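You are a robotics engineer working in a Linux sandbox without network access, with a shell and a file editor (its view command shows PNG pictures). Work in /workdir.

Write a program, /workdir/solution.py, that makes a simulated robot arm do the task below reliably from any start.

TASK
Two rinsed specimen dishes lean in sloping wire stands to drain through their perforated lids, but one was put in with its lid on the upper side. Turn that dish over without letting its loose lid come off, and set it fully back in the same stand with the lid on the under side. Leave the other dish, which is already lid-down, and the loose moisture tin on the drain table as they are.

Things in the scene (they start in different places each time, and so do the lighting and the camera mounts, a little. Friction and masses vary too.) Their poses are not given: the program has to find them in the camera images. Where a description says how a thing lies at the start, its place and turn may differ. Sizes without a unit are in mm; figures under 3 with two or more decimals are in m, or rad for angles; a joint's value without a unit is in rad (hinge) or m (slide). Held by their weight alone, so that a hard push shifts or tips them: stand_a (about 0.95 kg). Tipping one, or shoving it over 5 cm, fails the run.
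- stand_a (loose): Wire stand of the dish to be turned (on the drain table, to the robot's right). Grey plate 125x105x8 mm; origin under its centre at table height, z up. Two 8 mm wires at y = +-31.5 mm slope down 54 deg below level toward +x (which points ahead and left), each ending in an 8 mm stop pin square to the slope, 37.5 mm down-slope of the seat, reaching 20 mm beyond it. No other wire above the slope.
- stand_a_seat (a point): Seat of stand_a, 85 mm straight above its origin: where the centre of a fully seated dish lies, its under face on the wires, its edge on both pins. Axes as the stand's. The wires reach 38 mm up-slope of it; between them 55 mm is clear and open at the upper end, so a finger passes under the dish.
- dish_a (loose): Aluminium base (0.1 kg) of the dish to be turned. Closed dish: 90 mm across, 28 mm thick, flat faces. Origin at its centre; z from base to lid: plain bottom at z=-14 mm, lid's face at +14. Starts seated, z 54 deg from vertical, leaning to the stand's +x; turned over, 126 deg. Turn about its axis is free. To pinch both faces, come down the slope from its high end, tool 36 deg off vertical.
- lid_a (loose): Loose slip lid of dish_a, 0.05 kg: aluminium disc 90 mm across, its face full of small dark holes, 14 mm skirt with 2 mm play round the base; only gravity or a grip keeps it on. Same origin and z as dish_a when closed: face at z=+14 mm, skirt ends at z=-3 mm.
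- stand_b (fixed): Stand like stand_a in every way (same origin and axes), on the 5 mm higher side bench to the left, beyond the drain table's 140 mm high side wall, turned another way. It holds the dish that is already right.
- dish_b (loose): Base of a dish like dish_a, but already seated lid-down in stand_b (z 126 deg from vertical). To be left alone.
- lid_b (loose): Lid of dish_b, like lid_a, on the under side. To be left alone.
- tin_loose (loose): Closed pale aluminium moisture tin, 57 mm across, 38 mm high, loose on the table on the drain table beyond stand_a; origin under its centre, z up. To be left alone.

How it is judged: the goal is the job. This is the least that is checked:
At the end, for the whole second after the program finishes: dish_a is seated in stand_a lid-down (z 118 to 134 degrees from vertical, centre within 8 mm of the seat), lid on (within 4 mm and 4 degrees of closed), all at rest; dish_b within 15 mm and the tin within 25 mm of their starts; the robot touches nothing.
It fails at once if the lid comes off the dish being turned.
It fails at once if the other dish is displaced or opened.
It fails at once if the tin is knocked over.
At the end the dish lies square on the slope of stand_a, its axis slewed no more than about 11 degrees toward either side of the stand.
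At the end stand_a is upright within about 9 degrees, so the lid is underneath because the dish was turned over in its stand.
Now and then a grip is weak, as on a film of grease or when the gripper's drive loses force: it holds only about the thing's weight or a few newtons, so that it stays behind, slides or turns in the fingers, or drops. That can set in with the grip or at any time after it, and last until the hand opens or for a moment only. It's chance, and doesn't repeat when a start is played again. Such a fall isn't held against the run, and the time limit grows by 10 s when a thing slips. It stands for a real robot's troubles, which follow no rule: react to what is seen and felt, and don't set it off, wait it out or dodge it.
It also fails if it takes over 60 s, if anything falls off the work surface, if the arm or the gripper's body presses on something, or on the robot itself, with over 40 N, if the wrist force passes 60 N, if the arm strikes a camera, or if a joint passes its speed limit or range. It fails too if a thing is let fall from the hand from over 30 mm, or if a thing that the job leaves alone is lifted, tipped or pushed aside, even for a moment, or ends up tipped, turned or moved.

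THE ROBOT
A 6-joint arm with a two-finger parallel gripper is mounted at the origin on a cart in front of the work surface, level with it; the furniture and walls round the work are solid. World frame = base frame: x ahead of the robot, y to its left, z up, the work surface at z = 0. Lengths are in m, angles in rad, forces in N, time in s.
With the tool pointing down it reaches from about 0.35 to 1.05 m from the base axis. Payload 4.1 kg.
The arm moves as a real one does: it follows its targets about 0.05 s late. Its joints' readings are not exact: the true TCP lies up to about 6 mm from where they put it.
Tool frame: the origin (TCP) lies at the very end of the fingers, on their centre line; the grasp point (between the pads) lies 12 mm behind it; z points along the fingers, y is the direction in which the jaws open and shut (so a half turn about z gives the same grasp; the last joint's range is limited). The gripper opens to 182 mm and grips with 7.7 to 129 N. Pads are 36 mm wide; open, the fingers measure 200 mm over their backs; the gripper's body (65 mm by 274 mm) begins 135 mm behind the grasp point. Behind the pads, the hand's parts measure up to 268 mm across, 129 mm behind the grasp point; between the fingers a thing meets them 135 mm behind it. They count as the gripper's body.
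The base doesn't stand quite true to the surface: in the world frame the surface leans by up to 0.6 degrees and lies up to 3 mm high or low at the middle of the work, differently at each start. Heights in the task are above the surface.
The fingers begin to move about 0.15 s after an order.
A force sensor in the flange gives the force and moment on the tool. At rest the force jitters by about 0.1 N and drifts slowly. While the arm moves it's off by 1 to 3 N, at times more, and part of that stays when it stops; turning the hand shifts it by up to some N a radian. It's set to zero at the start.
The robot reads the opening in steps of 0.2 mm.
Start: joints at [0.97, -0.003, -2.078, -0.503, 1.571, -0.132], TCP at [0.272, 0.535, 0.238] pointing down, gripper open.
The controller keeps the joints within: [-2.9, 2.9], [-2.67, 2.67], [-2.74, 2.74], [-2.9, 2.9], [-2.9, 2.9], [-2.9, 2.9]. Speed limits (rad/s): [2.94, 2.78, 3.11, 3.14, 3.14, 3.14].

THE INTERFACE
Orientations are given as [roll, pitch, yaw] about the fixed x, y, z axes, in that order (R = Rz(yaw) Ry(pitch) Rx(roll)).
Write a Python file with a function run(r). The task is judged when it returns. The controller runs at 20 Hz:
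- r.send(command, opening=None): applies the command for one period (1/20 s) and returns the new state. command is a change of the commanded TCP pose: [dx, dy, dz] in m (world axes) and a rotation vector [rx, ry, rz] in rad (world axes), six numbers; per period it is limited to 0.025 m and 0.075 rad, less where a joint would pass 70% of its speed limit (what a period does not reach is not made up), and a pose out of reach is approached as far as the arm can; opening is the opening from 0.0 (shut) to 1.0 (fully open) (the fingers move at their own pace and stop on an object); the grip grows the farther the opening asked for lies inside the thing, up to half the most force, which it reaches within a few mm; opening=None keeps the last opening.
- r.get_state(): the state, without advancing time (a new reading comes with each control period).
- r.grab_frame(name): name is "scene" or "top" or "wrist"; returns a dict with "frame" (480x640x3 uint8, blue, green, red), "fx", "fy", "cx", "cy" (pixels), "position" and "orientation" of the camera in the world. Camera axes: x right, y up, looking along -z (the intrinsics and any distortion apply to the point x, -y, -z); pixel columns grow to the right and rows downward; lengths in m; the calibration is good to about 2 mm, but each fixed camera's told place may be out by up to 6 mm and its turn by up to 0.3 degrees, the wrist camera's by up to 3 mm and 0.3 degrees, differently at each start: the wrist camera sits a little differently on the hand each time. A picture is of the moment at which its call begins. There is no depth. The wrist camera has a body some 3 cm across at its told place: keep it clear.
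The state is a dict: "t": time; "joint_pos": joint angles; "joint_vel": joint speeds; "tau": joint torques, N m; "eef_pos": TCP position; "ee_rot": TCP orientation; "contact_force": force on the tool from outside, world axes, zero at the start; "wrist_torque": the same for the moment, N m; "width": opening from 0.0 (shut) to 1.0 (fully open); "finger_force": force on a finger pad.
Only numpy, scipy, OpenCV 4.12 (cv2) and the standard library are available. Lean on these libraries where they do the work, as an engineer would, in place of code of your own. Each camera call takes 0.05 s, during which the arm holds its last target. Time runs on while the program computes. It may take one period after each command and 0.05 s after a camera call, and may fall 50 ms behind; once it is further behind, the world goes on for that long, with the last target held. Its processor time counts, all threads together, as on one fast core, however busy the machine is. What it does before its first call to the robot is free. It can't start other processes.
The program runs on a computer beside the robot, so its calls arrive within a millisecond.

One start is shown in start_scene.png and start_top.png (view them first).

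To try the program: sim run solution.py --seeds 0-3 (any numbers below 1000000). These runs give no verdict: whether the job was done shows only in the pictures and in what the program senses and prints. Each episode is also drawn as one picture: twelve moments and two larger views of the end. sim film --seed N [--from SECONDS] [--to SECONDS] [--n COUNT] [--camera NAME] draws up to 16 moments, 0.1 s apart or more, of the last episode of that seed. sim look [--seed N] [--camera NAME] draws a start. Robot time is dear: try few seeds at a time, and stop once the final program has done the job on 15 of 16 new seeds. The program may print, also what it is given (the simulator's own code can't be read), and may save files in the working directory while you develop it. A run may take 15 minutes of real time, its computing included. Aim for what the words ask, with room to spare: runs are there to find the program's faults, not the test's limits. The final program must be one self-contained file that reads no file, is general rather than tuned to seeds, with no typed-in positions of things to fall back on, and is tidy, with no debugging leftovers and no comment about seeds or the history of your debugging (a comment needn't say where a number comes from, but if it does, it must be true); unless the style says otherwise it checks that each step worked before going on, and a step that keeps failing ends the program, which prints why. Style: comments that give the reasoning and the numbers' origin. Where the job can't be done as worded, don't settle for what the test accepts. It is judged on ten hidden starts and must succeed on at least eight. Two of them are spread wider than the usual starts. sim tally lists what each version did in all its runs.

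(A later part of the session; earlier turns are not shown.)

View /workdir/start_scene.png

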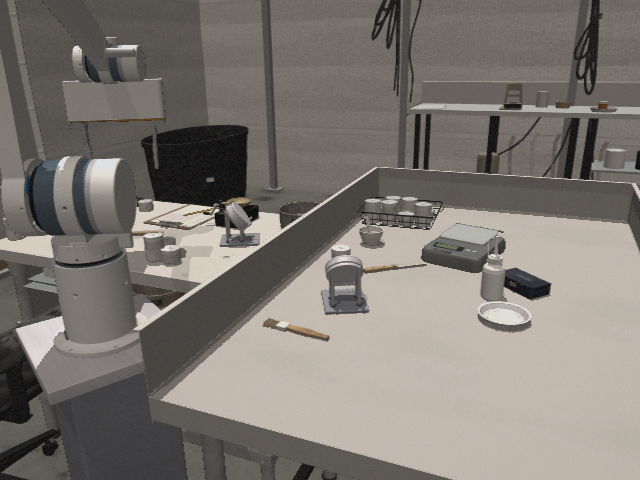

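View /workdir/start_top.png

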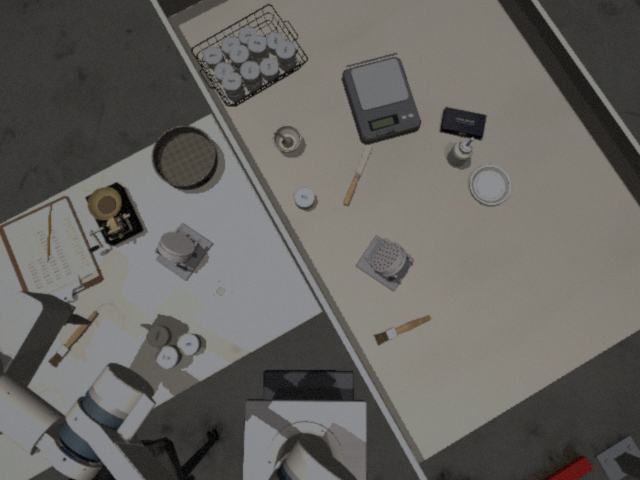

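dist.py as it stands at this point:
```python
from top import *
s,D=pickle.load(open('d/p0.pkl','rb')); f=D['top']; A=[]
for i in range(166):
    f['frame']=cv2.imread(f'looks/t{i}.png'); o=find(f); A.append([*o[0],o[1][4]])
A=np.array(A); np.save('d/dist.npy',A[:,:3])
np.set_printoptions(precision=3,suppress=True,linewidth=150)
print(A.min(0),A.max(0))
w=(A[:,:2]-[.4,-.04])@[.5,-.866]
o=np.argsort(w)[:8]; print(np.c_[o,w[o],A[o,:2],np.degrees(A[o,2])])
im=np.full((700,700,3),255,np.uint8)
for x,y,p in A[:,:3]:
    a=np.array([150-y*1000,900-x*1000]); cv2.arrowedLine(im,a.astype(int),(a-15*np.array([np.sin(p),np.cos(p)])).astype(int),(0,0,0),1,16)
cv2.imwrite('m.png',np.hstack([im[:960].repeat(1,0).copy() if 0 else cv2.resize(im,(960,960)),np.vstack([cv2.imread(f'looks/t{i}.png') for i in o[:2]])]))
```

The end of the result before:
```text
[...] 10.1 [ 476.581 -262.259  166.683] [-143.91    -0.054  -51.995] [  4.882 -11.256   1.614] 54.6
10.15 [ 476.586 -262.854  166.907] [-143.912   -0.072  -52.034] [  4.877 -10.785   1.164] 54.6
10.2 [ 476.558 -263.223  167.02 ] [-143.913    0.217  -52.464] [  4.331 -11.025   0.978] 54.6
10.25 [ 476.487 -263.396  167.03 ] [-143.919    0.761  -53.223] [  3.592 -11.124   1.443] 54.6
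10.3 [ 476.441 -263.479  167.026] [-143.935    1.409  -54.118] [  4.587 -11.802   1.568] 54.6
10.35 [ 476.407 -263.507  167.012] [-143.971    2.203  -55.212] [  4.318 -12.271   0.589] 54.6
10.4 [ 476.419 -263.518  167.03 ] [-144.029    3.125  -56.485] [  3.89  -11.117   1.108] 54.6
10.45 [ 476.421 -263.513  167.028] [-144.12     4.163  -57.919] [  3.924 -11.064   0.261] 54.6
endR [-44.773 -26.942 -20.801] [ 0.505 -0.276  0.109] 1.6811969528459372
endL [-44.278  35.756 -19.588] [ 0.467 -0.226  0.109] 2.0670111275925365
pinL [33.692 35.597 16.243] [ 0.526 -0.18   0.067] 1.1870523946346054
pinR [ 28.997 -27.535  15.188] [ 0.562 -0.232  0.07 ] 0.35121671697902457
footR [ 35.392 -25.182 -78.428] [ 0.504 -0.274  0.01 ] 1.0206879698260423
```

```bash
cd /workdir; cat > core.py <<'E'
import cv2
import numpy as np
from scipy import ndimage
from scipy.optimize import least_squares
from scipy.spatial import cKDTree
from scipy.spatial.transform import Rotation

cv2.setNumThreads(1)  # all threads' time is charged, so more of them gain nothing

# ---- The stand and the dish (from the task unless marked as measured) ----
SLOPE = np.radians(54)
SEAT_HEIGHT = 0.085
PLATE_HALF = np.array([0.0625, 0.0525])
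PLATE_TOP = 0.008
WIRE_Y, WIRE_RADIUS, WIRE_REACH = 0.0315, 0.004, 0.038
DISH_RADIUS, DISH_HALF = 0.045, 0.014
# Measured in wrist pictures: one hole in the middle and rings of 6, 12 and 18.
HOLES = np.array([[radius * np.cos(a), radius * np.sin(a), DISH_HALF]
                  for radius, count in ((0, 1), (0.013, 6), (0.0255, 12), (0.0365, 18))
                  for a in np.arange(count) * 2 * np.pi / count])

# ---- The robot ----
PERIOD = 0.05
FULL_OPENING = 0.182
PAD_HALF = 0.018
# Link lengths, fitted to logged joint angles and TCP poses (residual under 0.1 mm).
BASE, UPPER_ARM, FOREARM, SIDE, WRIST, TOOL = 0.3116, 0.4483, 0.4265, 0.0787, 0.2227, 0.3155
JOINT_RANGE = np.array([2.9, 2.67, 2.74, 2.9, 2.9, 2.9])


class Failed(Exception):
    """A step did not work and cannot be mended; the message says why."""


# ======================== Geometry ========================

def turn(axis, angle):
    """Rotation matrix about coordinate axis 0, 1 or 2."""
    i, j = (axis + 1) % 3, (axis + 2) % 3
    m = np.eye(3)
    m[i, i] = m[j, j] = np.cos(angle)
    m[j, i] = np.sin(angle)
    m[i, j] = -m[j, i]
    return m


def from_rpy(rpy):
    return Rotation.from_euler("xyz", rpy).as_matrix()


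def slope_axes(yaw, slope=SLOPE):
    """Columns: down the slope, to the stand's left, and the slope's upper normal."""
    return turn(2, yaw) @ turn(1, slope)


def tcp_pose(q):
    """Forward kinematics: TCP position and rotation."""
    base = turn(2, q[0])
    pitches = np.cumsum([q[1], -q[2], q[3]])
    links = np.array([UPPER_ARM, FOREARM, WRIST])
    wrist = base @ [links @ np.sin(pitches), SIDE, BASE + links @ np.cos(pitches)]
    rot = (base @ turn(1, pitches[2]) @ turn(2, q[4] - np.pi / 2)
           @ turn(1, np.pi / 2) @ turn(2, np.pi + q[5]))
    return wrist + TOOL * rot[:, 2], rot


def joint_angles(pos, rot, roll_near):
    """Inverse kinematics on the start's branch; joint 6 is the solution nearest roll_near."""
    wrist = pos - TOOL * rot[:, 2]
    reach = np.sqrt(wrist[0] ** 2 + wrist[1] ** 2 - SIDE ** 2)
    q1 = np.arctan2(wrist[1], wrist[0]) - np.arctan2(SIDE, reach)
    m = turn(2, -q1) @ rot
    pitch = np.arctan2(-m[2, 2], m[0, 2])
    x, z = reach - WRIST * np.sin(pitch), wrist[2] - BASE - WRIST * np.cos(pitch)
    bend = np.arccos(np.clip((x * x + z * z - UPPER_ARM ** 2 - FOREARM ** 2)
                             / (2 * UPPER_ARM * FOREARM), -1, 1))
    q2 = np.arctan2(x, z) - np.arctan2(FOREARM * np.sin(bend), UPPER_ARM + FOREARM * np.cos(bend))
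    q6 = np.arctan2(-m[1, 0], -m[1, 1])
    q6 += 2 * np.pi * np.round((roll_near - q6) / (2 * np.pi))
    return np.array([q1, q2, -bend, pitch - q2 - bend, np.arccos(-m[1, 2]), q6])


# ======================== Vision ========================

class Picture:
    """A frame in log brightness (contrast then does not depend on the light) and its camera."""

    def __init__(self, shot, state):
        self.colour = np.log(shot["frame"].astype(np.float32) + 5)
        self.grey = self.colour @ np.float32([0.11, 0.59, 0.30])
        self.focal = np.array([shot["fx"], -shot["fy"]])
        self.centre = np.array([shot["cx"], shot["cy"]])
        self.pos, self.rot = np.array(shot["position"]), from_rpy(shot["orientation"])
        self.tcp, self.tool = np.array(state["eef_pos"]), from_rpy(state["ee_rot"])

    def camera(self, mount=None):
        """Camera pose; mount corrects the told one (shift and rotation vector, tool axes)."""
        if mount is None:
            return self.pos, self.rot
        return (self.pos + self.tool @ mount[:3],
                Rotation.from_rotvec(self.tool @ mount[3:]).as_matrix() @ self.rot)

    def project(self, points, mount=None):
        pos, rot = self.camera(mount)
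        local = (points - pos) @ rot
        return self.centre + self.focal * local[..., :2] / -local[..., 2:]


def sample(image, pixels):
    return cv2.remap(image, pixels.astype(np.float32), None, cv2.INTER_CUBIC,
                     borderMode=cv2.BORDER_REPLICATE)


def plate_candidates(top, count=25):
    """The places and yaws at which the top picture best shows a plate-sized rectangle."""
    step = 0.003  # about one pixel
    x, y = np.meshgrid(np.arange(0.25, 1.05, step), np.arange(-0.75, 0.2, step))  # reach, right side
    plan = sample(top.grey, top.project(np.dstack([x, y, np.full_like(x, PLATE_TOP)])))
    plan = cv2.GaussianBlur(plan, (0, 0), 0.7)
    gx, gy = cv2.Sobel(plan, -1, 1, 0) / 8, cv2.Sobel(plan, -1, 0, 1) / 8
    yaws, scores = np.radians(np.arange(-15, 106, 5)), []  # "ahead and left", generously
    for yaw in yaws:
        c, s = float(np.cos(yaw)), float(np.sin(yaw))
        along, across = np.abs(c * gx + s * gy), np.abs(c * gy - s * gx)
        edges = (along - across) / (along + across + 0.02)  # +1: a short side, -1: a long side
        corners = [[1, 1], [1, -1], [-1, -1], [-1, 1]] * PLATE_HALF @ [[c, s], [-s, c]]
        corners = np.round(corners / step + 30).astype(int)
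        outline = np.zeros((61, 61), np.float32)
        for i in range(4):
            cv2.line(outline, corners[i], corners[(i + 1) % 4], (-1) ** i)
        scores.append(cv2.filter2D(edges, -1, outline / np.abs(outline).sum()))
    best, which = np.max(scores, axis=0), np.argmax(scores, axis=0)
    peaks = np.flatnonzero(best == ndimage.maximum_filter(best, 9))
    peaks = peaks[np.argsort(-best.flat[peaks])[:count]]
    return [(np.array([x.flat[i], y.flat[i], SEAT_HEIGHT]), yaws[which.flat[i]]) for i in peaks]


def find_stand(top):
    """Rough seat and yaw of the stand whose dish shows its holes, and the match (0 to 1)."""
    a, b = np.meshgrid(*[np.arange(-36, 37) * 0.0015] * 2)
    face = np.dstack([a, b, np.full_like(a, DISH_HALF)])
    a, b = a[10:-10, 10:-10], b[10:-10, 10:-10]  # smaller template: +-15 mm of search
    disc, templates = np.hypot(a, b) < 0.04, []
    for spin in np.radians(np.arange(0, 60, 4)):  # the pattern repeats every 60 degrees
        holes = HOLES @ turn(2, spin).T
        # The slanted view blurs a hole nearly twice as much along the slope as across it.
        spots = np.exp(-((a[..., None] - holes[:, 0]) / 0.004) ** 2 / 2
                       - ((b[..., None] - holes[:, 1]) / 0.0023) ** 2 / 2).sum(-1)
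        templates.append(((spots[disc].mean() - spots) * disc).astype(np.float32))
    detail = np.clip(top.grey - cv2.GaussianBlur(top.grey, (0, 0), 1.5), -0.1, 0.1)
    found = []
    for seat, yaw in plate_candidates(top):
        patch = sample(detail, top.project(seat + face @ slope_axes(yaw).T))
        match = max(cv2.matchTemplate(patch, t, cv2.TM_CCORR_NORMED).max() for t in templates)
        found.append((seat, yaw, match))
    return max(found, key=lambda item: item[2])


def dark_spots(picture, centre):
    """Sub-pixel centres of the small dark spots near a point of the world."""
    depth = cv2.morphologyEx(cv2.GaussianBlur(picture.grey, (0, 0), 0.6), cv2.MORPH_BLACKHAT,
                             np.ones((5, 5), np.uint8))
    peaks = (depth == cv2.dilate(depth, np.ones((3, 3), np.uint8))) & (depth > 0.15)
    spots = np.argwhere(peaks[2:-2, 2:-2])[:, ::-1] + 2
    radius = 0.07 * picture.focal[0] / np.linalg.norm(centre - picture.pos)
    spots = spots[np.linalg.norm(spots - picture.project(centre), axis=1) < radius]
    window = np.mgrid[-2:3, -2:3].reshape(2, -1).T
    pixels = spots[:, None] + window
    weight = depth[pixels[..., 1], pixels[..., 0]]
    weight = np.maximum(weight - 0.3 * weight.max(axis=1, keepdims=True), 0)[..., None]
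    return (pixels * weight).sum(axis=1) / weight.sum(axis=1)


def survey(pictures, seat, yaw):
    """Fit the seated dish and the wrist camera's mount to the holes seen in several pictures.

    A mount error changes sides when the hand turns about its axis and the dish does not, so
    pictures at different turns separate the two. Returns (seat, slope axes, mount) or None.
    """
    def holes(x):  # x: seat (3), yaw, slope, spin of the lid, mount (6)
        return x[:3] + HOLES @ (slope_axes(x[3], x[4]) @ turn(2, x[5])).T

    def residuals(x):
        points = holes(x)
        errors = [(p.project(points[index], x[6:]) - seen).ravel() / 0.5 for p, index, seen in pairs]
        # Priors: about half of the task's bounds on the table's lean and on the mount.
        return np.concatenate(errors + [[(x[4] - SLOPE) / 0.005], x[6:9] / 0.002, x[9:] / 0.003])

    def pair(picture, spots, predicted, within):
        distance, nearest = spots.query(predicted)
        index = np.flatnonzero(distance < within)
        return picture, index, spots.data[nearest[index]]

    x, pairs, used = np.r_[seat, yaw, SLOPE, 0, np.zeros(6)], [], []
    for picture in pictures:
        spots = dark_spots(picture, x[:3])
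        if len(spots) < 20:
            continue
        spots = cKDTree(spots)
        # Try each spot as the middle hole; until one picture has matched, try yaws and spins too.
        guesses = [x] if pairs else [np.r_[x[:3], yaw + dyaw, SLOPE, spin, x[6:]]
                                     for dyaw in np.radians([-8, -4, 0, 4, 8])
                                     for spin in np.radians(np.arange(0, 60, 3))]
        shapes = np.array([picture.project(holes(g), g[6:]) for g in guesses])
        middles = spots.data[np.argsort(np.linalg.norm(spots.data - shapes[0, 0], axis=1))[:25]]
        trials = (shapes - shapes[:, :1])[:, None] + middles[None, :, None]
        misfit = np.minimum(spots.query(trials, distance_upper_bound=2.5)[0], 2.5).sum(axis=-1)
        i, j = np.unravel_index(misfit.argmin(), misfit.shape)
        match = pair(picture, spots, trials[i, j], 2.0)
        if len(match[1]) < 20:
            continue
        pairs.append(match)
        used.append((picture, spots))
        x = least_squares(residuals, guesses[i], loss="soft_l1", x_scale="jac", ftol=1e-4).x
    if len(pairs) < 2:
        return None
    pairs = [pair(p, spots, p.project(holes(x), x[6:]), 1.2) for p, spots in used]
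    if min(len(index) for _, index, _ in pairs) < 20:
        return None
    fit = least_squares(residuals, x, loss="soft_l1", x_scale="jac", ftol=1e-5)
    x = fit.x
    print("SURVEY", [len(i) for _, i, _ in pairs], np.std(fit.fun[:-7]) * .5, x[:3] * 1e3, np.degrees(x[3:6]), x[6:9] * 1e3, np.degrees(x[9:]))  # DBG
    return x[:3], slope_axes(x[3], x[4]), x[6:]


# ======================== Planning ========================

# A stance places the held dish (or the empty hand, as if it held it) relative to the seat:
#   UP     distance up the slope              SHIFT  distance to the stand's left
#   SKEW   turn about the dish's own axis     TWIST  tilt about the down-slope direction
#   PITCH  tilt about the stand's cross axis  ROLL   turn about the tool's axis, 0 or +-pi
UP, SHIFT, SKEW, TWIST, PITCH, ROLL = range(6)
SQUARE = np.array([[0, 0, 1], [-1, 0, 0], [0, -1, 0]])  # tool axes on the slope at ROLL = 0
STATION = 0.095  # UP for the turn: the 47 mm sweep clears the wires' ends by 18 mm
HOVER = 0.002  # gap kept over the wires, so that the hand lifts the dish and never presses it down
DEPTH = 0.016  # fingertips this far past the dish's centre: the pads cover its centre of mass
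# Axes of the wires' upper parts and of the posts under their ends, in slope axes.
WIRES = np.array([[d, side * WIRE_Y, -DISH_HALF - WIRE_RADIUS] for side in (-1, 1)
                  for d in np.arange(-WIRE_REACH, WIRE_REACH, 0.004)])
WIRES = np.vstack([WIRES] + [WIRES[WIRES[:, 0] == -WIRE_REACH]
                             + drop * np.array([np.sin(SLOPE), 0, -np.cos(SLOPE)])
                             for drop in (0.015, 0.03, 0.045)])


def rise(stance):
    """Height of the dish's centre over the slope that keeps its tilted face off the wires."""
    return (HOVER + WIRE_Y * abs(stance[TWIST]) + WIRE_REACH * abs(stance[PITCH])
            + 0.04 * max(stance[UP], 0))  # a slight climb allows for 2 degrees of slope error


def hand_on_slope(stance, held):
    """TCP pose in slope axes; held is the dish's centre in tool axes."""
    rot = (turn(0, stance[TWIST]) @ turn(1, stance[PITCH]) @ turn(2, stance[SKEW])
           @ SQUARE @ turn(2, stance[ROLL]))
    return np.array([-stance[UP], stance[SHIFT], rise(stance)]) - rot @ held, rot


class Stand:
    def __init__(self, seat, axes):
        self.seat, self.axes = seat, axes

    def hand(self, stance, held):
        pos, rot = hand_on_slope(stance, held)
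        return self.seat + self.axes @ pos, self.axes @ rot

    def margins(self, low, high, held):
        """Along the way between two stances: the room the lower finger has beside the wires,
        and the room left to the elbow and the last joint, the two that come near their limits."""
        room, travel = [], []
        for part in (0, 0.3, 0.6, 1):
            stance = low + part * (high - low)
            pos, rot = hand_on_slope(stance, held)
            local = (WIRES - pos) @ rot
            beside, beyond = np.abs(local[:, 0]) - PAD_HALF, np.maximum(local[:, 2], 0)
            gaps = np.where(beyond > 0, np.hypot(np.maximum(beside, 0), beyond), beside)
            half = local[:, 0] > 0
            room += [gaps[side].min(initial=1) - WIRE_RADIUS for side in (half, ~half)]
            q = joint_angles(self.seat + self.axes @ pos, self.axes @ rot, stance[ROLL])
            travel += list((JOINT_RANGE - np.abs(q))[[2, 5]])
        return np.array(room), np.array(travel)


class Route:
    """A way along the slope, between a stance in the seat (low) and one at the station (high)."""

    def __init__(self, roll, x):
        shift, skew, twist, pitch, high_skew, high_twist = x
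        self.low = np.array([0, shift, skew, twist, pitch, roll])
        self.high = np.array([STATION, 0, high_skew, high_twist, 0, roll])

    def at(self, up):
        stance = self.low + np.clip(up / STATION, 0, 1) * (self.high - self.low)
        stance[UP] = up
        return stance

    def costs(self, stand, held, gripping):
        """Departures from square, each over what is harmless, and steep penalties for having
        less than 5 mm beside the wires or 0.035 rad in a joint. The dish's own turn is free, so
        SKEW is cheap. The fingers square a tilt up as they close, but a dish let go tilted has to
        drop into place, so tilt costs more when setting down; a seated dish has no SHIFT."""
        room, travel = stand.margins(self.low, self.high, held)
        harmless = [1e-4, 0.3, 0.08, 0.04] if gripping else [0.002, 0.3, 0.02, 0.025]
        return np.r_[self.low[SHIFT:ROLL] / harmless, self.high[SKEW] / 0.5, self.high[TWIST] / 0.15,
                     np.maximum(0.005 - room, 0) / 0.0005, np.maximum(0.035 - travel, 0) / 0.003]

    def fits(self, stand, held):
        room, travel = stand.margins(self.low, self.high, held)
        return room.min() > 0.002 and travel.min() > 0.01


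def solve(costs, scale):
    return least_squares(costs, np.zeros(len(scale)), x_scale=scale, method="lm", ftol=1e-3,
                         max_nfev=400)


ROUTE_SCALE = [0.003] + [0.1] * 5


def plan_grip(stand, rolls):
    """Choose where to hold the dish and the route to it, so that it can also be set down."""
    plans = []
    for roll in rolls:
        def costs(x):
            held = np.array([x[12], 0, x[13] - DEPTH])
            return np.r_[Route(roll, x[:6]).costs(stand, held, True),
                         Route(0, x[6:12]).costs(stand, held, False), x[12:] / [0.008, 0.012]]
        fit = solve(costs, ROUTE_SCALE * 2 + [0.005, 0.01])
        plans.append((fit.cost, Route(roll, fit.x[:6]), np.array([fit.x[12], 0, fit.x[13] - DEPTH])))
    _, route, held = min(plans, key=lambda plan: plan[0])
    return route, held


def plan_set_down(stand, held, roll):
    return Route(roll, solve(lambda x: Route(roll, x).costs(stand, held, False), ROUTE_SCALE).x)
E
cat > t1.py <<'E'
from core import *
import pickle,time
np.set_printoptions(precision=3,suppress=True,linewidth=170)
L,F=pickle.load(open('d/p1.pkl','rb'))
print(max(np.abs(tcp_pose(s['joint_pos'])[0]-s['eef_pos']).max() for s in L))
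t=time.process_time()
survey([Picture(F[i][2],F[i][1]) for i in (0,10,11,9)],np.array([.521,-.222,.085]),np.radians(40)); print(time.process_time()-t)
A=np.load('d/dist.npy'); O=[]
for i,(x,y,psi) in enumerate(A):
    st=Stand(np.array([x,y,.085]),slope_axes(psi)); t=time.process_time()
    g,h=plan_grip(st,(np.pi,-np.pi)); t=time.process_time()-t; p=plan_set_down(st,h,0)
    a,b=st.margins(g.low,g.high,h); c,d=st.margins(p.low,p.high,h)
    O.append([i,np.degrees(psi),*g.low[2:],*g.high[2:4],h[0]*1e3,h[2]*1e3,a.min()*1e3,b.min(),p.low[1]*1e3,*p.low[2:5],p.high[2],c.min()*1e3,d.min(),t])
O=np.array(O)
print('i psi skew twist pitch roll hskew htwist hx hz room travel | shift skew twist pitch hskew room travel t')
print(O[:16]);print(O[[94,40,47,15,109,154,90,28,141]]); print(O.min(0));print(O.max(0))
E
python3 t1.py
```

```text
0.00012794323923734363
SURVEY [37, 36, 36, 20] 0.374552391823945 [ 516.138 -227.793   85.332] [36.652 54.066  0.879] [ 0.054 -1.718  3.235] [-0.149  0.117 -0.044]
0.38111801700000014
i psi skew twist pitch roll hskew htwist hx hz room travel | shift skew twist pitch hskew room travel t
[[  0.     40.     -0.159   0.13    0.018  -3.142  -0.372   0.107   5.105 -14.243   4.864   0.035  -0.64   -0.     -0.001   0.      0.001   4.943   0.245   1.27 ]
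 [  1.     55.      0.169  -0.044  -0.01    3.142   0.07   -0.01   -3.351 -14.344   4.982   0.035   0.      0.      0.      0.      0.      6.149   0.593   0.8  ]
 [  2.     40.     -0.158   0.143   0.022  -3.142  -0.356   0.124   5.495 -14.269   4.831   0.035  -1.055  -0.001  -0.002   0.      0.003   4.902   0.337   1.671]
 [  3.     55.      0.      0.      0.      3.142   0.      0.      0.    -16.      9.5     0.118   0.      0.      0.      0.      0.      9.5     0.655   0.959]
 [  4.     35.     -0.11    0.002  -0.002  -3.142  -0.175   0.059  -0.006 -16.446   5.073   0.035   0.      0.      0.      0.      0.      9.494   0.434   1.644]
 [  5.     25.      0.      0.      0.     -3.142   0.      0.      0.    -16.      9.5     0.042   0.      0.      0.      0.      0.      9.5     0.042   0.408]
 [  6.     45.     -0.165   0.132   0.028  -3.142  -0.333   0.146   5.378 -14.607   4.812   0.035  -0.908  -0.002  -0.002   0.      0.005   4.928   0.225   1.282]
 [  7.     20.      0.172   0.123   0.076  -3.142   0.252   0.224   1.113  -1.305   4.735   0.034   3.217   0.224   0.007   0.018   0.235   4.763   0.034   2.932]
 [  8.     70.      0.      0.      0.      3.142   0.      0.      0.    -16.      9.5     0.158   0.      0.      0.      0.      0.      9.5     0.373   0.633]
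 [  9.     65.      0.      0.      0.      3.142   0.      0.      0.    -16.      9.5     0.199   0.      0.      0.      0.      0.      9.5     0.624   0.676]
 [ 10.     55.      0.172  -0.119  -0.037   3.142   0.181  -0.043  -5.692  -8.849   4.879   0.035   1.118  -0.001   0.002  -0.      0.001   4.935   0.688   1.514]
 [ 11.     30.     -0.162   0.133   0.021  -3.142  -0.351   0.129   5.347 -14.255   4.857   0.035  -0.897  -0.001  -0.002   0.      0.002   4.917   0.248   1.452]
 [ 12.     40.     -0.142   0.011   0.     -3.142  -0.205   0.073   1.4   -16.8     4.994   0.035   0.      0.      0.      0.      0.      8.1     0.404   1.662]
 [ 13.     20.      0.      0.     -0.     -3.142  -0.074   0.009  -0.015 -16.082   9.211   0.035   0.      0.      0.      0.      0.      9.485   0.105   1.342]
 [ 14.     70.      0.      0.      0.      3.142   0.      0.      0.    -16.      9.5     0.411   0.      0.      0.      0.      0.      9.5     0.774   0.703]
 [ 15.     25.      0.082   0.081   0.023  -3.142   0.067   0.239   2.608 -19.156   4.999   0.035  -0.012   0.095   0.      0.      0.113   5.209   0.035   1.457]]
[[ 94.     20.      0.154   0.091   0.07   -3.142   0.247   0.208   1.001  -6.452   4.718   0.034   2.489   0.203   0.006   0.015   0.231   4.799   0.035   2.119]
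 [ 40.     15.      0.144   0.038   0.019  -3.142   0.15    0.156  -0.306 -14.389   4.909   0.035   0.993   0.133   0.002   0.005   0.19    4.926   0.035   2.347]
 [ 47.     15.      0.142   0.045   0.026  -3.142   0.211   0.141  -0.015 -14.866   4.892   0.035   1.197   0.145   0.003   0.007   0.23    4.909   0.035   1.725]
 [ 15.     25.      0.082   0.081   0.023  -3.142   0.067   0.239   2.608 -19.156   4.999   0.035  -0.012   0.095   0.      0.      0.113   5.209   0.035   1.457]
 [109.     25.      0.133   0.011   0.004  -3.142   0.084   0.124  -0.578 -17.228   4.994   0.035  -0.016   0.095  -0.      0.      0.105   5.141   0.035   1.131]
 [154.     40.      0.034   0.103   0.026  -3.142   0.016   0.255   3.014 -18.469   5.186   0.035  -0.007   0.054   0.      0.      0.064   5.554   0.035   1.752]
 [ 90.     45.      0.179  -0.063  -0.02    3.142   0.023  -0.01   -4.286 -11.93    4.973   0.035  -0.      0.006   0.      0.      0.      5.      0.035   1.355]
 [ 28.     40.      0.      0.      0.     -3.142   0.      0.      0.    -16.      9.5     0.223   0.      0.      0.      0.      0.      9.5     0.223   0.389]
 [141.     30.      0.033   0.074   0.019  -3.142   0.022   0.227   2.527 -17.538   6.186   0.035   0.      0.043   0.      0.      0.08    6.113   0.035   1.726]]
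[  0.     10.     -0.172  -0.121  -0.053  -3.142  -0.372  -0.043  -5.888 -19.543   4.718   0.034  -1.055  -0.002  -0.002  -0.     -0.074   4.763   0.034   0.156]
[165.     80.      0.18    0.143   0.076   3.142   0.252   0.255   5.495  -1.305   9.5     0.514   3.217   0.224   0.007   0.018   0.235   9.5     1.042   2.932]
```

```bash
cd /workdir; cat > arm.py <<'E'


# ======================== Motion ========================

class Arm:
    """Smooth moves on top of the controller's small steps, keeping track of the commanded pose."""

    def __init__(self, robot):
        self.robot = robot
        self.state = robot.get_state()
        self.pos, self.rot = np.array(self.state["eef_pos"]), from_rpy(self.state["ee_rot"])
        self.opening = 1.0

    @property
    def gap(self):
        return self.state["width"] * FULL_OPENING

    def set_gap(self, gap):
        self.opening = gap / FULL_OPENING

    def step(self, pos, rot):
        change = np.r_[pos - self.pos, Rotation.from_matrix(rot @ self.rot.T).as_rotvec()]
        self.state = self.robot.send(change, self.opening)
        self.pos, self.rot = pos, rot

    def wait(self, seconds):
        """Hold still; returns the mean force over the wait."""
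        forces = []
        for _ in range(round(seconds / PERIOD)):
            self.step(self.pos, self.rot)
            forces.append(self.state["contact_force"])
        return np.mean(forces, axis=0)

    def follow(self, path, speed, accel, stop=None):
        """Run along path(0..1) -> pose. Returns the part done: less than 1 if stop() said so.

        The arm is springy (about 5 mm off its path per m/s2), so accel sets the accuracy. Turns
        stay under the controller's 1.5 rad/s, since it drops whatever exceeds that.
        """
        poses = [path(s) for s in np.linspace(0, 1, 11)]
        length = 10 * max(np.linalg.norm(b[0] - a[0]) for a, b in zip(poses, poses[1:]))
        angle = 10 * max(Rotation.from_matrix(b[1] @ a[1].T).magnitude() for a, b in zip(poses, poses[1:]))
        cruise = max(length / speed, angle / 1.4, PERIOD)
        ramp = max(length / accel, angle / 3.0) / cruise
        if ramp > cruise:  # too short to reach full speed
            cruise = ramp = np.sqrt(ramp * cruise)
        # Two moving averages in a row give a trapezoid of speed; a third rounds its corners.
        rates = np.convolve(np.ones(int(cruise / PERIOD) + 1), np.ones(int(ramp / PERIOD) + 1))
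        rates = np.convolve(rates, np.ones(3))
        for part in np.cumsum(rates) / rates.sum():
            self.step(*path(part))
            if stop and stop():
                return part
        return 1

    def swing(self, pos, rot, roll, speed=0.45, accel=0.8):
        """Free move, straight in joint space, which keeps every joint within its range."""
        start = joint_angles(self.pos, self.rot, self.state["joint_pos"][5])
        goal = joint_angles(pos, rot, roll)
        self.follow(lambda s: tcp_pose(start + s * (goal - start)), speed, accel)

    def look(self, camera="wrist"):
        state = self.robot.get_state()
        return Picture(self.robot.grab_frame(camera), state)
E
cat > task0.py <<'E'

def run(r):
    np.set_printoptions(precision=3,suppress=True,linewidth=170)
    arm=Arm(r)
    seat,yaw,m=find_stand(arm.look('top')); print(seat,np.degrees(yaw),m)
    p0,R0=arm.pos,arm.rot
    arm.follow(lambda s:(p0+[0,0,.05*s],R0),.3,1)
    sq=Stand(seat,slope_axes(yaw)).hand(np.zeros(6),np.zeros(3))
    side=-np.sign(joint_angles(*sq,0)[5])
    hover=seat+[0,0,.15]+turn(2,yaw)@[.04,0,0]
    pics=[]
    for k in (-1,0,1):
        roll=k*side*np.pi/2
        arm.swing(hover,slope_axes(yaw,np.pi/2)@SQUARE@turn(2,roll),roll)
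        arm.wait(.4); pics.append(arm.look()); print(arm.state['t'],arm.state['joint_pos'],(arm.state['eef_pos']-arm.pos)*1e3)
    seat,axes,mount=survey(pics,seat,yaw); st=Stand(seat,axes)
    g,held=plan_grip(st,(np.pi,-np.pi)); print(g.low,g.high,held,st.margins(g.low,g.high,held))
    r.note(dict(seat=seat,axes=axes,mount=mount,held=held))
    def slide(a,b,speed=.08,accel=.12,stop=None):
        return arm.follow(lambda s:st.hand(a+s*(b-a),held),speed,accel,stop)
    def rep(n):
        f=arm.wait(.4); arm.look(); print(n,round(arm.state['t'],2),arm.state['joint_pos'],(arm.state['eef_pos']-arm.pos)*1e3,f@axes,round(arm.gap*1e3,1),arm.state['finger_force'])
    gap=2*(DISH_HALF+rise(g.low)+PAD_HALF*abs(g.low[TWIST])+DISH_RADIUS*abs(g.low[PITCH])+.006)
    arm.set_gap(gap)
    arm.swing(*st.hand(g.at(.13),held),g.low[ROLL]); rep('swing')
    slide(g.at(.13),g.high); rep('station')
    slide(g.high,g.low); rep('low')
    for w in np.arange(gap,.02,-.0015): arm.set_gap(w); arm.wait(.05)
    arm.set_gap(.015); rep('closed')
    slide(g.low,g.at(.02)); rep('up20')
    slide(g.at(.02),g.high); rep('station')
    p=plan_set_down(st,held,0)
    slide(g.high,p.high); rep('flipped')
    slide(p.high,p.at(.01)); rep('near')
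    f0=arm.wait(.2)
    def stop():
        f=(arm.state['contact_force']-f0)@axes
        print('   ',f,((arm.state['eef_pos']-arm.pos)@axes)*1e3,(st.hand(p.low,held)[0]-arm.pos)@axes[:,0]*1e3); return f[0]<-4
    s=slide(p.at(.01),p.at(-.005),.01,.05,stop); rep('seated'); here=p.at(.01-.015*s)
    for w in np.arange(.028,.048,.0015): arm.set_gap(w); arm.wait(.05)
    rep('open')
    slide(here,p.high); rep('out')
    arm.look('top'); arm.look('scene')
E
cat > wrap.py <<'E'

import pickle,time,os
_run=run
class _Rec:
    def __init__(s,r): s.r=r; s.L=[]; s.F=[]; s.N=[]
    def get_state(s): return s.r.get_state()
    def send(s,c,o=None):
        x=s.r.send(c,o); s.L.append((np.array(c),o,x)); return x
    def grab_frame(s,n):
        st=s.r.get_state(); f=s.r.grab_frame(n); s.F.append((n,st,f)); return f
    def note(s,d): s.N.append(d)
def run(r):
    np.set_printoptions(precision=3,suppress=True,linewidth=170)
    R=_Rec(r)
    try: _run(R)
    finally:
        tag='%d'%(R.F[0][2]['fx']*1000); print('LOG',tag,'t',r.get_state()['t'])
        pickle.dump((R.L,R.F,R.N),open(f'/workdir/d/run{tag}.pkl','wb'))
E
cat core.py arm.py task0.py wrap.py > try0.py; sim run try0.py --seeds 0
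```

```text
seed 0: ran (32.43 s, 0.43 s of it while the program computed)
  peaks (forces smoothed over 0.04 s; joint_speed as a share of its limit): {'wrist_N': 29.31, 'joint_speed': 0.46}
  printed:
    [ 0.523 -0.225  0.085] 35.0 0.695814
    4.2917 [-0.48  -0.019 -2.099 -0.509  1.571  2.05 ] [0.579 0.959 0.981]
    6.4417 [-0.48  -0.019 -2.102 -0.513  1.571  0.48 ] [0.471 1.026 0.239]
    8.5917 [-0.483 -0.019 -2.102 -0.513  1.569 -1.093] [-0.373 -0.918  0.109]
    SURVEY [37, 37, 37] 0.09781792547553672 [ 516.658 -227.688   90.265] [36.618 54.034 60.657] [ 0.406 -1.298 -0.019] [-0.087  0.061  0.015]
    [ 0.    -0.    -0.171  0.071  0.008 -3.142] [ 0.095  0.    -0.322  0.09   0.    -3.142] [ 0.004  0.    -0.014] (array([0.005, 0.005, 0.009, 0.005, 0.015, 0.01 , 0.04 , 0.047]), array([0.146, 0.035, 0.108, 0.036, 0.074, 0.036, 0.035, 0.035]))
    swing 11.13 [-0.998  0.053 -2.699 -1.528  2.153 -2.894] [2.677 0.33  1.032] [-0.781  1.6   -5.512] 52.3 0.0
    station 12.73 [-0.945  0.24  -2.703 -1.747  2.137 -2.845] [3.623 3.588 0.029] [-1.061  2.078 -5.204] 52.3 0.0
    low 15.18 [-0.845  0.494 -2.59  -1.778  2.145 -2.845] [4.043 2.785 0.686] [-1.996  2.102 -5.621] 52.3 0.0
    closed 16.73 [-0.845  0.494 -2.59  -1.778  2.145 -2.846] [4.012 2.801 0.622] [-4.461  2.197 -6.013] 27.8 64.5006000995636
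    up20 18.13 [-0.865  0.445 -2.618 -1.78   2.145 -2.846] [4.419 3.254 1.156] [ 0.175  2.444 -6.437] 27.8 64.50090408325195
    station 20.33 [-0.945  0.239 -2.702 -1.746  2.136 -2.844] [3.918 2.674 0.809] [ 0.857  1.78  -6.415] 27.8 64.50107216835022
    flipped 23.53 [-0.983 -0.001 -2.481 -0.869  2.198 -0.058] [ 2.775  2.046 -0.072] [ -1.523 -11.555  -3.076] 27.8 64.49306130409241
    near 25.83 [-0.884  0.296 -2.514 -1.271  2.201  0.062] [4.202 3.018 0.788] [ -1.98  -11.949  -2.646] 27.8 64.49349045753479
        [ 0.166  0.183 -0.388] [ 2.379 -0.06   4.639] 9.967741935483865
        [0.151 0.069 0.061] [ 2.271 -0.071  4.645] 9.87096774193551
        [ 0.011 -0.175 -0.123] [ 2.086 -0.062  4.661] 9.677419354838726
        [ 0.24   0.598 -0.245] [ 1.644 -0.27   4.792] 9.387096774193575
        [-0.132 -0.327  0.089] [ 1.085 -0.67   4.949] 9.000000000000028
        [-0.146 -0.176 -0.78 ] [ 0.825 -0.835  4.84 ] 8.548387096774198
        [-0.018 -0.317 -0.508] [ 0.838 -0.827  4.67 ] 8.064516129032286
        [ 0.009  0.061 -0.075] [ 1.147 -0.585  4.686] 7.580645161290309
        [ 0.654  0.171 -0.216] [ 1.493 -0.304  4.694] 7.096774193548385
        [ 0.12   0.16  -0.522] [ 1.755 -0.1    4.692] 6.612903225806472
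        [ 0.589  0.467 -0.474] [1.914 0.034 4.689] 6.129032258064507
        [ 0.286  0.572 -0.418] [1.997 0.111 4.683] 5.645161290322583
        [ 0.192 -0.078 -0.601] [2.03  0.156 4.674] 5.161290322580669
        [ 0.068 -0.418 -0.563] [2.045 0.198 4.671] 4.677419354838693
        [-0.049  0.281 -0.577] [2.04  0.209 4.652] 4.193548387096779
        [ 0.038  0.312 -0.629] [2.034 0.229 4.653] 3.7096774193548665
        [ 0.523  0.19  -0.169] [2.047 0.275 4.616] 3.225806451612891
        [-2.453 -1.109 -0.982] [1.989 0.224 4.645] 2.741935483870978
        [-5.069 -2.292 -0.119] [1.799 0.007 4.708] 2.2580645161290644
    seated 27.43 [-0.876  0.325 -2.514 -1.308  2.201  0.073] [4.054 3.048 0.787] [ -6.128 -14.554  -2.383] 27.8 64.4948422908783
    open 28.58 [-0.876  0.325 -2.514 -1.307  2.199  0.072] [3.676 2.794 0.407] [ -3.213 -11.755  -2.004] 47.5 0.0
    out 30.98 [-0.981 -0.002 -2.48  -0.869  2.199 -0.058] [3.733 2.739 0.566] [ -2.778 -11.916  -1.838] 47.5 0.0
    LOG 509567 t 31.1333
seed 0 drawn, picture: /workdir/pics/film_3_0.png
1 run
```

```bash
cd /workdir; cat > v.py <<'E'
from core import *
import pickle,sys
np.set_printoptions(precision=3,suppress=True,linewidth=170)
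L,F,N=pickle.load(open(f'd/run{sys.argv[1]}.pkl','rb'))
im=[cv2.putText(cv2.resize(f['frame'][140:360,200:420],None,fx=2,fy=2,interpolation=cv2.INTER_CUBIC),'%d %.1f'%(i,s['t']),(5,20),0,.7,(0,255,255),2) for i,(n,s,f) in enumerate(F) if n=='wrist'][-20:]
im+=[0*im[0]]*(-len(im)%4)
cv2.imwrite('m.png',np.vstack([np.hstack(im[i:i+4]) for i in range(0,len(im),4)]))
if len(sys.argv)>2:
  for c,o,s in L:
    if float(sys.argv[2])<s['t']<float(sys.argv[3]): print(round(s['t'],2),s['contact_force']@N[0]['axes'],(s['eef_pos']-N[0]['seat'])@N[0]['axes']*1e3,round(s['width']*182,1),round(o*182,1),round(s['finger_force'],1),s['joint_pos'][[2,5]])
E
python3 v.py 509567 14.4 17.6
```

View /workdir/m.png

View /workdir/pics/film_3_0.png

```text
14.43 [-1.073  1.929 -6.232] [ 7.228 -7.246  8.888] 52.3 52.3 0.0 [-2.6   -2.844]
14.48 [-1.954  2.434 -5.483] [ 9.182 -7.112  8.817] 52.3 52.3 0.0 [-2.598 -2.844]
14.53 [-1.825  1.987 -5.014] [10.972 -6.883  8.622] 52.3 52.3 0.0 [-2.596 -2.844]
14.58 [-1.015  1.963 -5.658] [12.363 -6.783  8.547] 52.3 52.3 0.0 [-2.594 -2.844]
14.63 [-1.727  1.624 -5.98 ] [13.455 -6.702  8.485] 52.3 52.3 0.0 [-2.593 -2.844]
14.68 [-1.684  2.31  -5.595] [14.271 -6.645  8.453] 52.3 52.3 0.0 [-2.591 -2.844]
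14.73 [-1.893  1.994 -5.567] [14.801 -6.6    8.411] 52.3 52.3 0.0 [-2.591 -2.844]
14.78 [-1.969  2.174 -5.501] [15.072 -6.562  8.388] 52.3 52.3 0.0 [-2.59  -2.844]
14.83 [-2.131  2.212 -5.817] [15.129 -6.537  8.384] 52.3 52.3 0.0 [-2.59  -2.844]
14.88 [-1.969  2.    -5.923] [15.146 -6.526  8.384] 52.3 52.3 0.0 [-2.59  -2.845]
14.93 [-1.87   1.921 -5.592] [15.165 -6.499  8.388] 52.3 52.3 0.0 [-2.59  -2.845]
14.98 [-1.92   2.151 -5.637] [15.183 -6.483  8.362] 52.3 52.3 0.0 [-2.59  -2.845]
15.03 [-2.024  1.844 -5.536] [15.19  -6.471  8.37 ] 52.3 52.3 0.0 [-2.59  -2.845]
15.08 [-2.018  2.379 -5.5  ] [15.201 -6.462  8.362] 52.3 52.3 0.0 [-2.59  -2.845]
15.13 [-2.012  2.072 -5.414] [15.211 -6.457  8.362] 52.3 52.3 0.0 [-2.59  -2.845]
15.18 [-2.027  2.234 -5.551] [15.22  -6.442  8.358] 52.3 52.3 0.0 [-2.59  -2.845]
15.28 [-1.91   1.982 -5.44 ] [15.225 -6.439  8.352] 52.3 52.3 0.0 [-2.59  -2.846]
15.33 [-1.93   1.999 -5.478] [15.221 -6.442  8.355] 52.3 50.8 0.0 [-2.59  -2.846]
15.38 [-1.999  2.046 -5.836] [15.224 -6.439  8.345] 52.3 49.3 0.0 [-2.59  -2.846]
15.43 [-2.027  2.111 -5.598] [15.238 -6.429  8.359] 52.3 47.8 0.0 [-2.59  -2.846]
15.48 [-2.141  2.237 -5.666] [15.235 -6.424  8.358] 51.3 46.3 0.0 [-2.59  -2.846]
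15.53 [-2.002  1.989 -5.657] [15.235 -6.442  8.347] 50.1 44.8 0.0 [-2.59  -2.846]
15.58 [-2.144  1.963 -6.098] [15.236 -6.429  8.337] 48.7 43.3 0.2 [-2.59  -2.846]
15.63 [-2.288  2.25  -6.301] [15.249 -6.418  8.312] 47.1 41.8 0.4 [-2.59  -2.846]
15.68 [-2.399  2.463 -6.32 ] [15.268 -6.398  8.302] 45.6 40.3 0.5 [-2.59  -2.846]
15.73 [-2.299  2.972 -6.326] [15.279 -6.386  8.292] 44.2 38.8 0.5 [-2.59  -2.846]
15.78 [-2.054  2.837 -6.272] [15.291 -6.384  8.285] 42.6 37.3 0.5 [-2.59  -2.846]
15.83 [-2.11   3.153 -6.347] [15.301 -6.366  8.28 ] 41.2 35.8 0.5 [-2.59  -2.846]
15.88 [-1.818  2.876 -6.576] [15.307 -6.358  8.275] 39.8 34.3 0.5 [-2.59  -2.846]
15.93 [-2.188  3.119 -6.347] [15.294 -6.374  8.275] 38.1 32.8 0.6 [-2.59  -2.846]
15.98 [-2.195  3.11  -6.58 ] [15.291 -6.378  8.27 ] 36.7 31.3 0.6 [-2.59  -2.846]
16.03 [-2.763  2.869 -6.746] [15.294 -6.369  8.271] 35.1 29.8 0.7 [-2.59  -2.846]
16.08 [-3.067  3.092 -7.427] [15.291 -6.38   8.256] 33.7 28.3 0.9 [-2.59  -2.846]
16.13 [-2.937  3.48  -7.275] [15.298 -6.365  8.255] 32.2 26.8 0.9 [-2.59  -2.846]
16.18 [-2.511  3.471 -7.163] [15.299 -6.37   8.26 ] 30.6 25.3 1.1 [-2.59  -2.846]
16.23 [-2.331  3.229 -7.105] [15.295 -6.375  8.256] 29.2 23.8 1.2 [-2.59  -2.846]
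16.28 [-4.412  2.652 -5.837] [15.259 -6.418  8.297] 27.8 22.3 26.6 [-2.59  -2.846]
16.33 [-4.472  2.24  -6.002] [15.262 -6.414  8.307] 27.8 20.8 64.5 [-2.59  -2.846]
16.38 [-4.503  2.239 -5.949] [15.263 -6.41   8.304] 27.8 15.0 64.5 [-2.59  -2.846]
16.43 [-4.684  2.017 -6.136] [15.268 -6.406  8.297] 27.8 15.0 64.5 [-2.59  -2.846]
16.48 [-4.337  1.959 -6.05 ] [15.264 -6.415  8.307] 27.8 15.0 64.5 [-2.59  -2.846]
16.53 [-4.643  2.322 -6.1  ] [15.264 -6.409  8.291] 27.8 15.0 64.5 [-2.59  -2.846]
16.58 [-4.421  2.236 -5.858] [15.27  -6.404  8.307] 27.8 15.0 64.5 [-2.59  -2.846]
16.63 [-4.491  2.061 -6.088] [15.263 -6.406  8.3  ] 27.8 15.0 64.5 [-2.59  -2.846]
16.68 [-4.18   2.396 -6.138] [15.278 -6.397  8.303] 27.8 15.0 64.5 [-2.59  -2.846]
16.73 [-4.429  2.347 -5.781] [15.264 -6.411  8.308] 27.8 15.0 64.5 [-2.59  -2.846]
16.83 [-4.256  2.367 -6.086] [15.271 -6.405  8.3  ] 27.8 15.0 64.5 [-2.59  -2.846]
16.88 [-4.299  2.09  -5.876] [15.261 -6.409  8.313] 27.8 15.0 64.5 [-2.59  -2.846]
16.93 [-4.401  2.154 -5.791] [15.272 -6.402  8.301] 27.8 15.0 64.5 [-2.59  -2.846]
16.98 [-4.39   2.187 -5.517] [15.265 -6.41   8.308] 27.8 15.0 64.5 [-2.59  -2.846]
17.03 [-2.958  2.535 -6.641] [15.235 -6.411  8.321] 27.8 15.0 64.5 [-2.59  -2.846]
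17.08 [-0.781  1.9   -6.516] [14.736 -6.677  8.715] 27.8 15.0 64.5 [-2.59  -2.846]
17.13 [-0.664  2.467 -6.354] [13.546 -7.338  9.659] 27.8 15.0 64.5 [-2.59  -2.846]
17.18 [-0.046  2.083 -6.863] [11.935 -7.905 10.885] 27.8 15.0 64.5 [-2.591 -2.846]
17.23 [ 0.137  1.403 -5.93 ] [10.325 -7.498 11.972] 27.8 15.0 64.5 [-2.594 -2.846]
17.28 [ 0.138  2.264 -6.166] [ 8.397 -6.741 12.381] 27.8 15.0 64.5 [-2.598 -2.846]
17.33 [ 0.43   2.091 -6.69 ] [ 6.155 -6.11  12.241] 27.8 15.0 64.5 [-2.602 -2.846]
17.38 [ 0.242  1.699 -6.99 ] [ 3.801 -5.788 11.866] 27.8 15.0 64.5 [-2.606 -2.846]
17.43 [ 0.251  2.098 -7.413] [ 1.599 -5.756 11.448] 27.8 15.0 64.5 [-2.609 -2.846]
17.48 [ 0.749  2.057 -6.774] [-0.307 -5.887 11.037] 27.8 15.0 64.5 [-2.612 -2.846]
17.53 [ 1.133  2.281 -7.038] [-1.832 -6.059 10.657] 27.8 15.0 64.5 [-2.614 -2.846]
17.58 [ 0.261  2.305 -6.702] [-2.984 -6.206 10.344] 27.8 15.0 64.5 [-2.615 -2.846]
```

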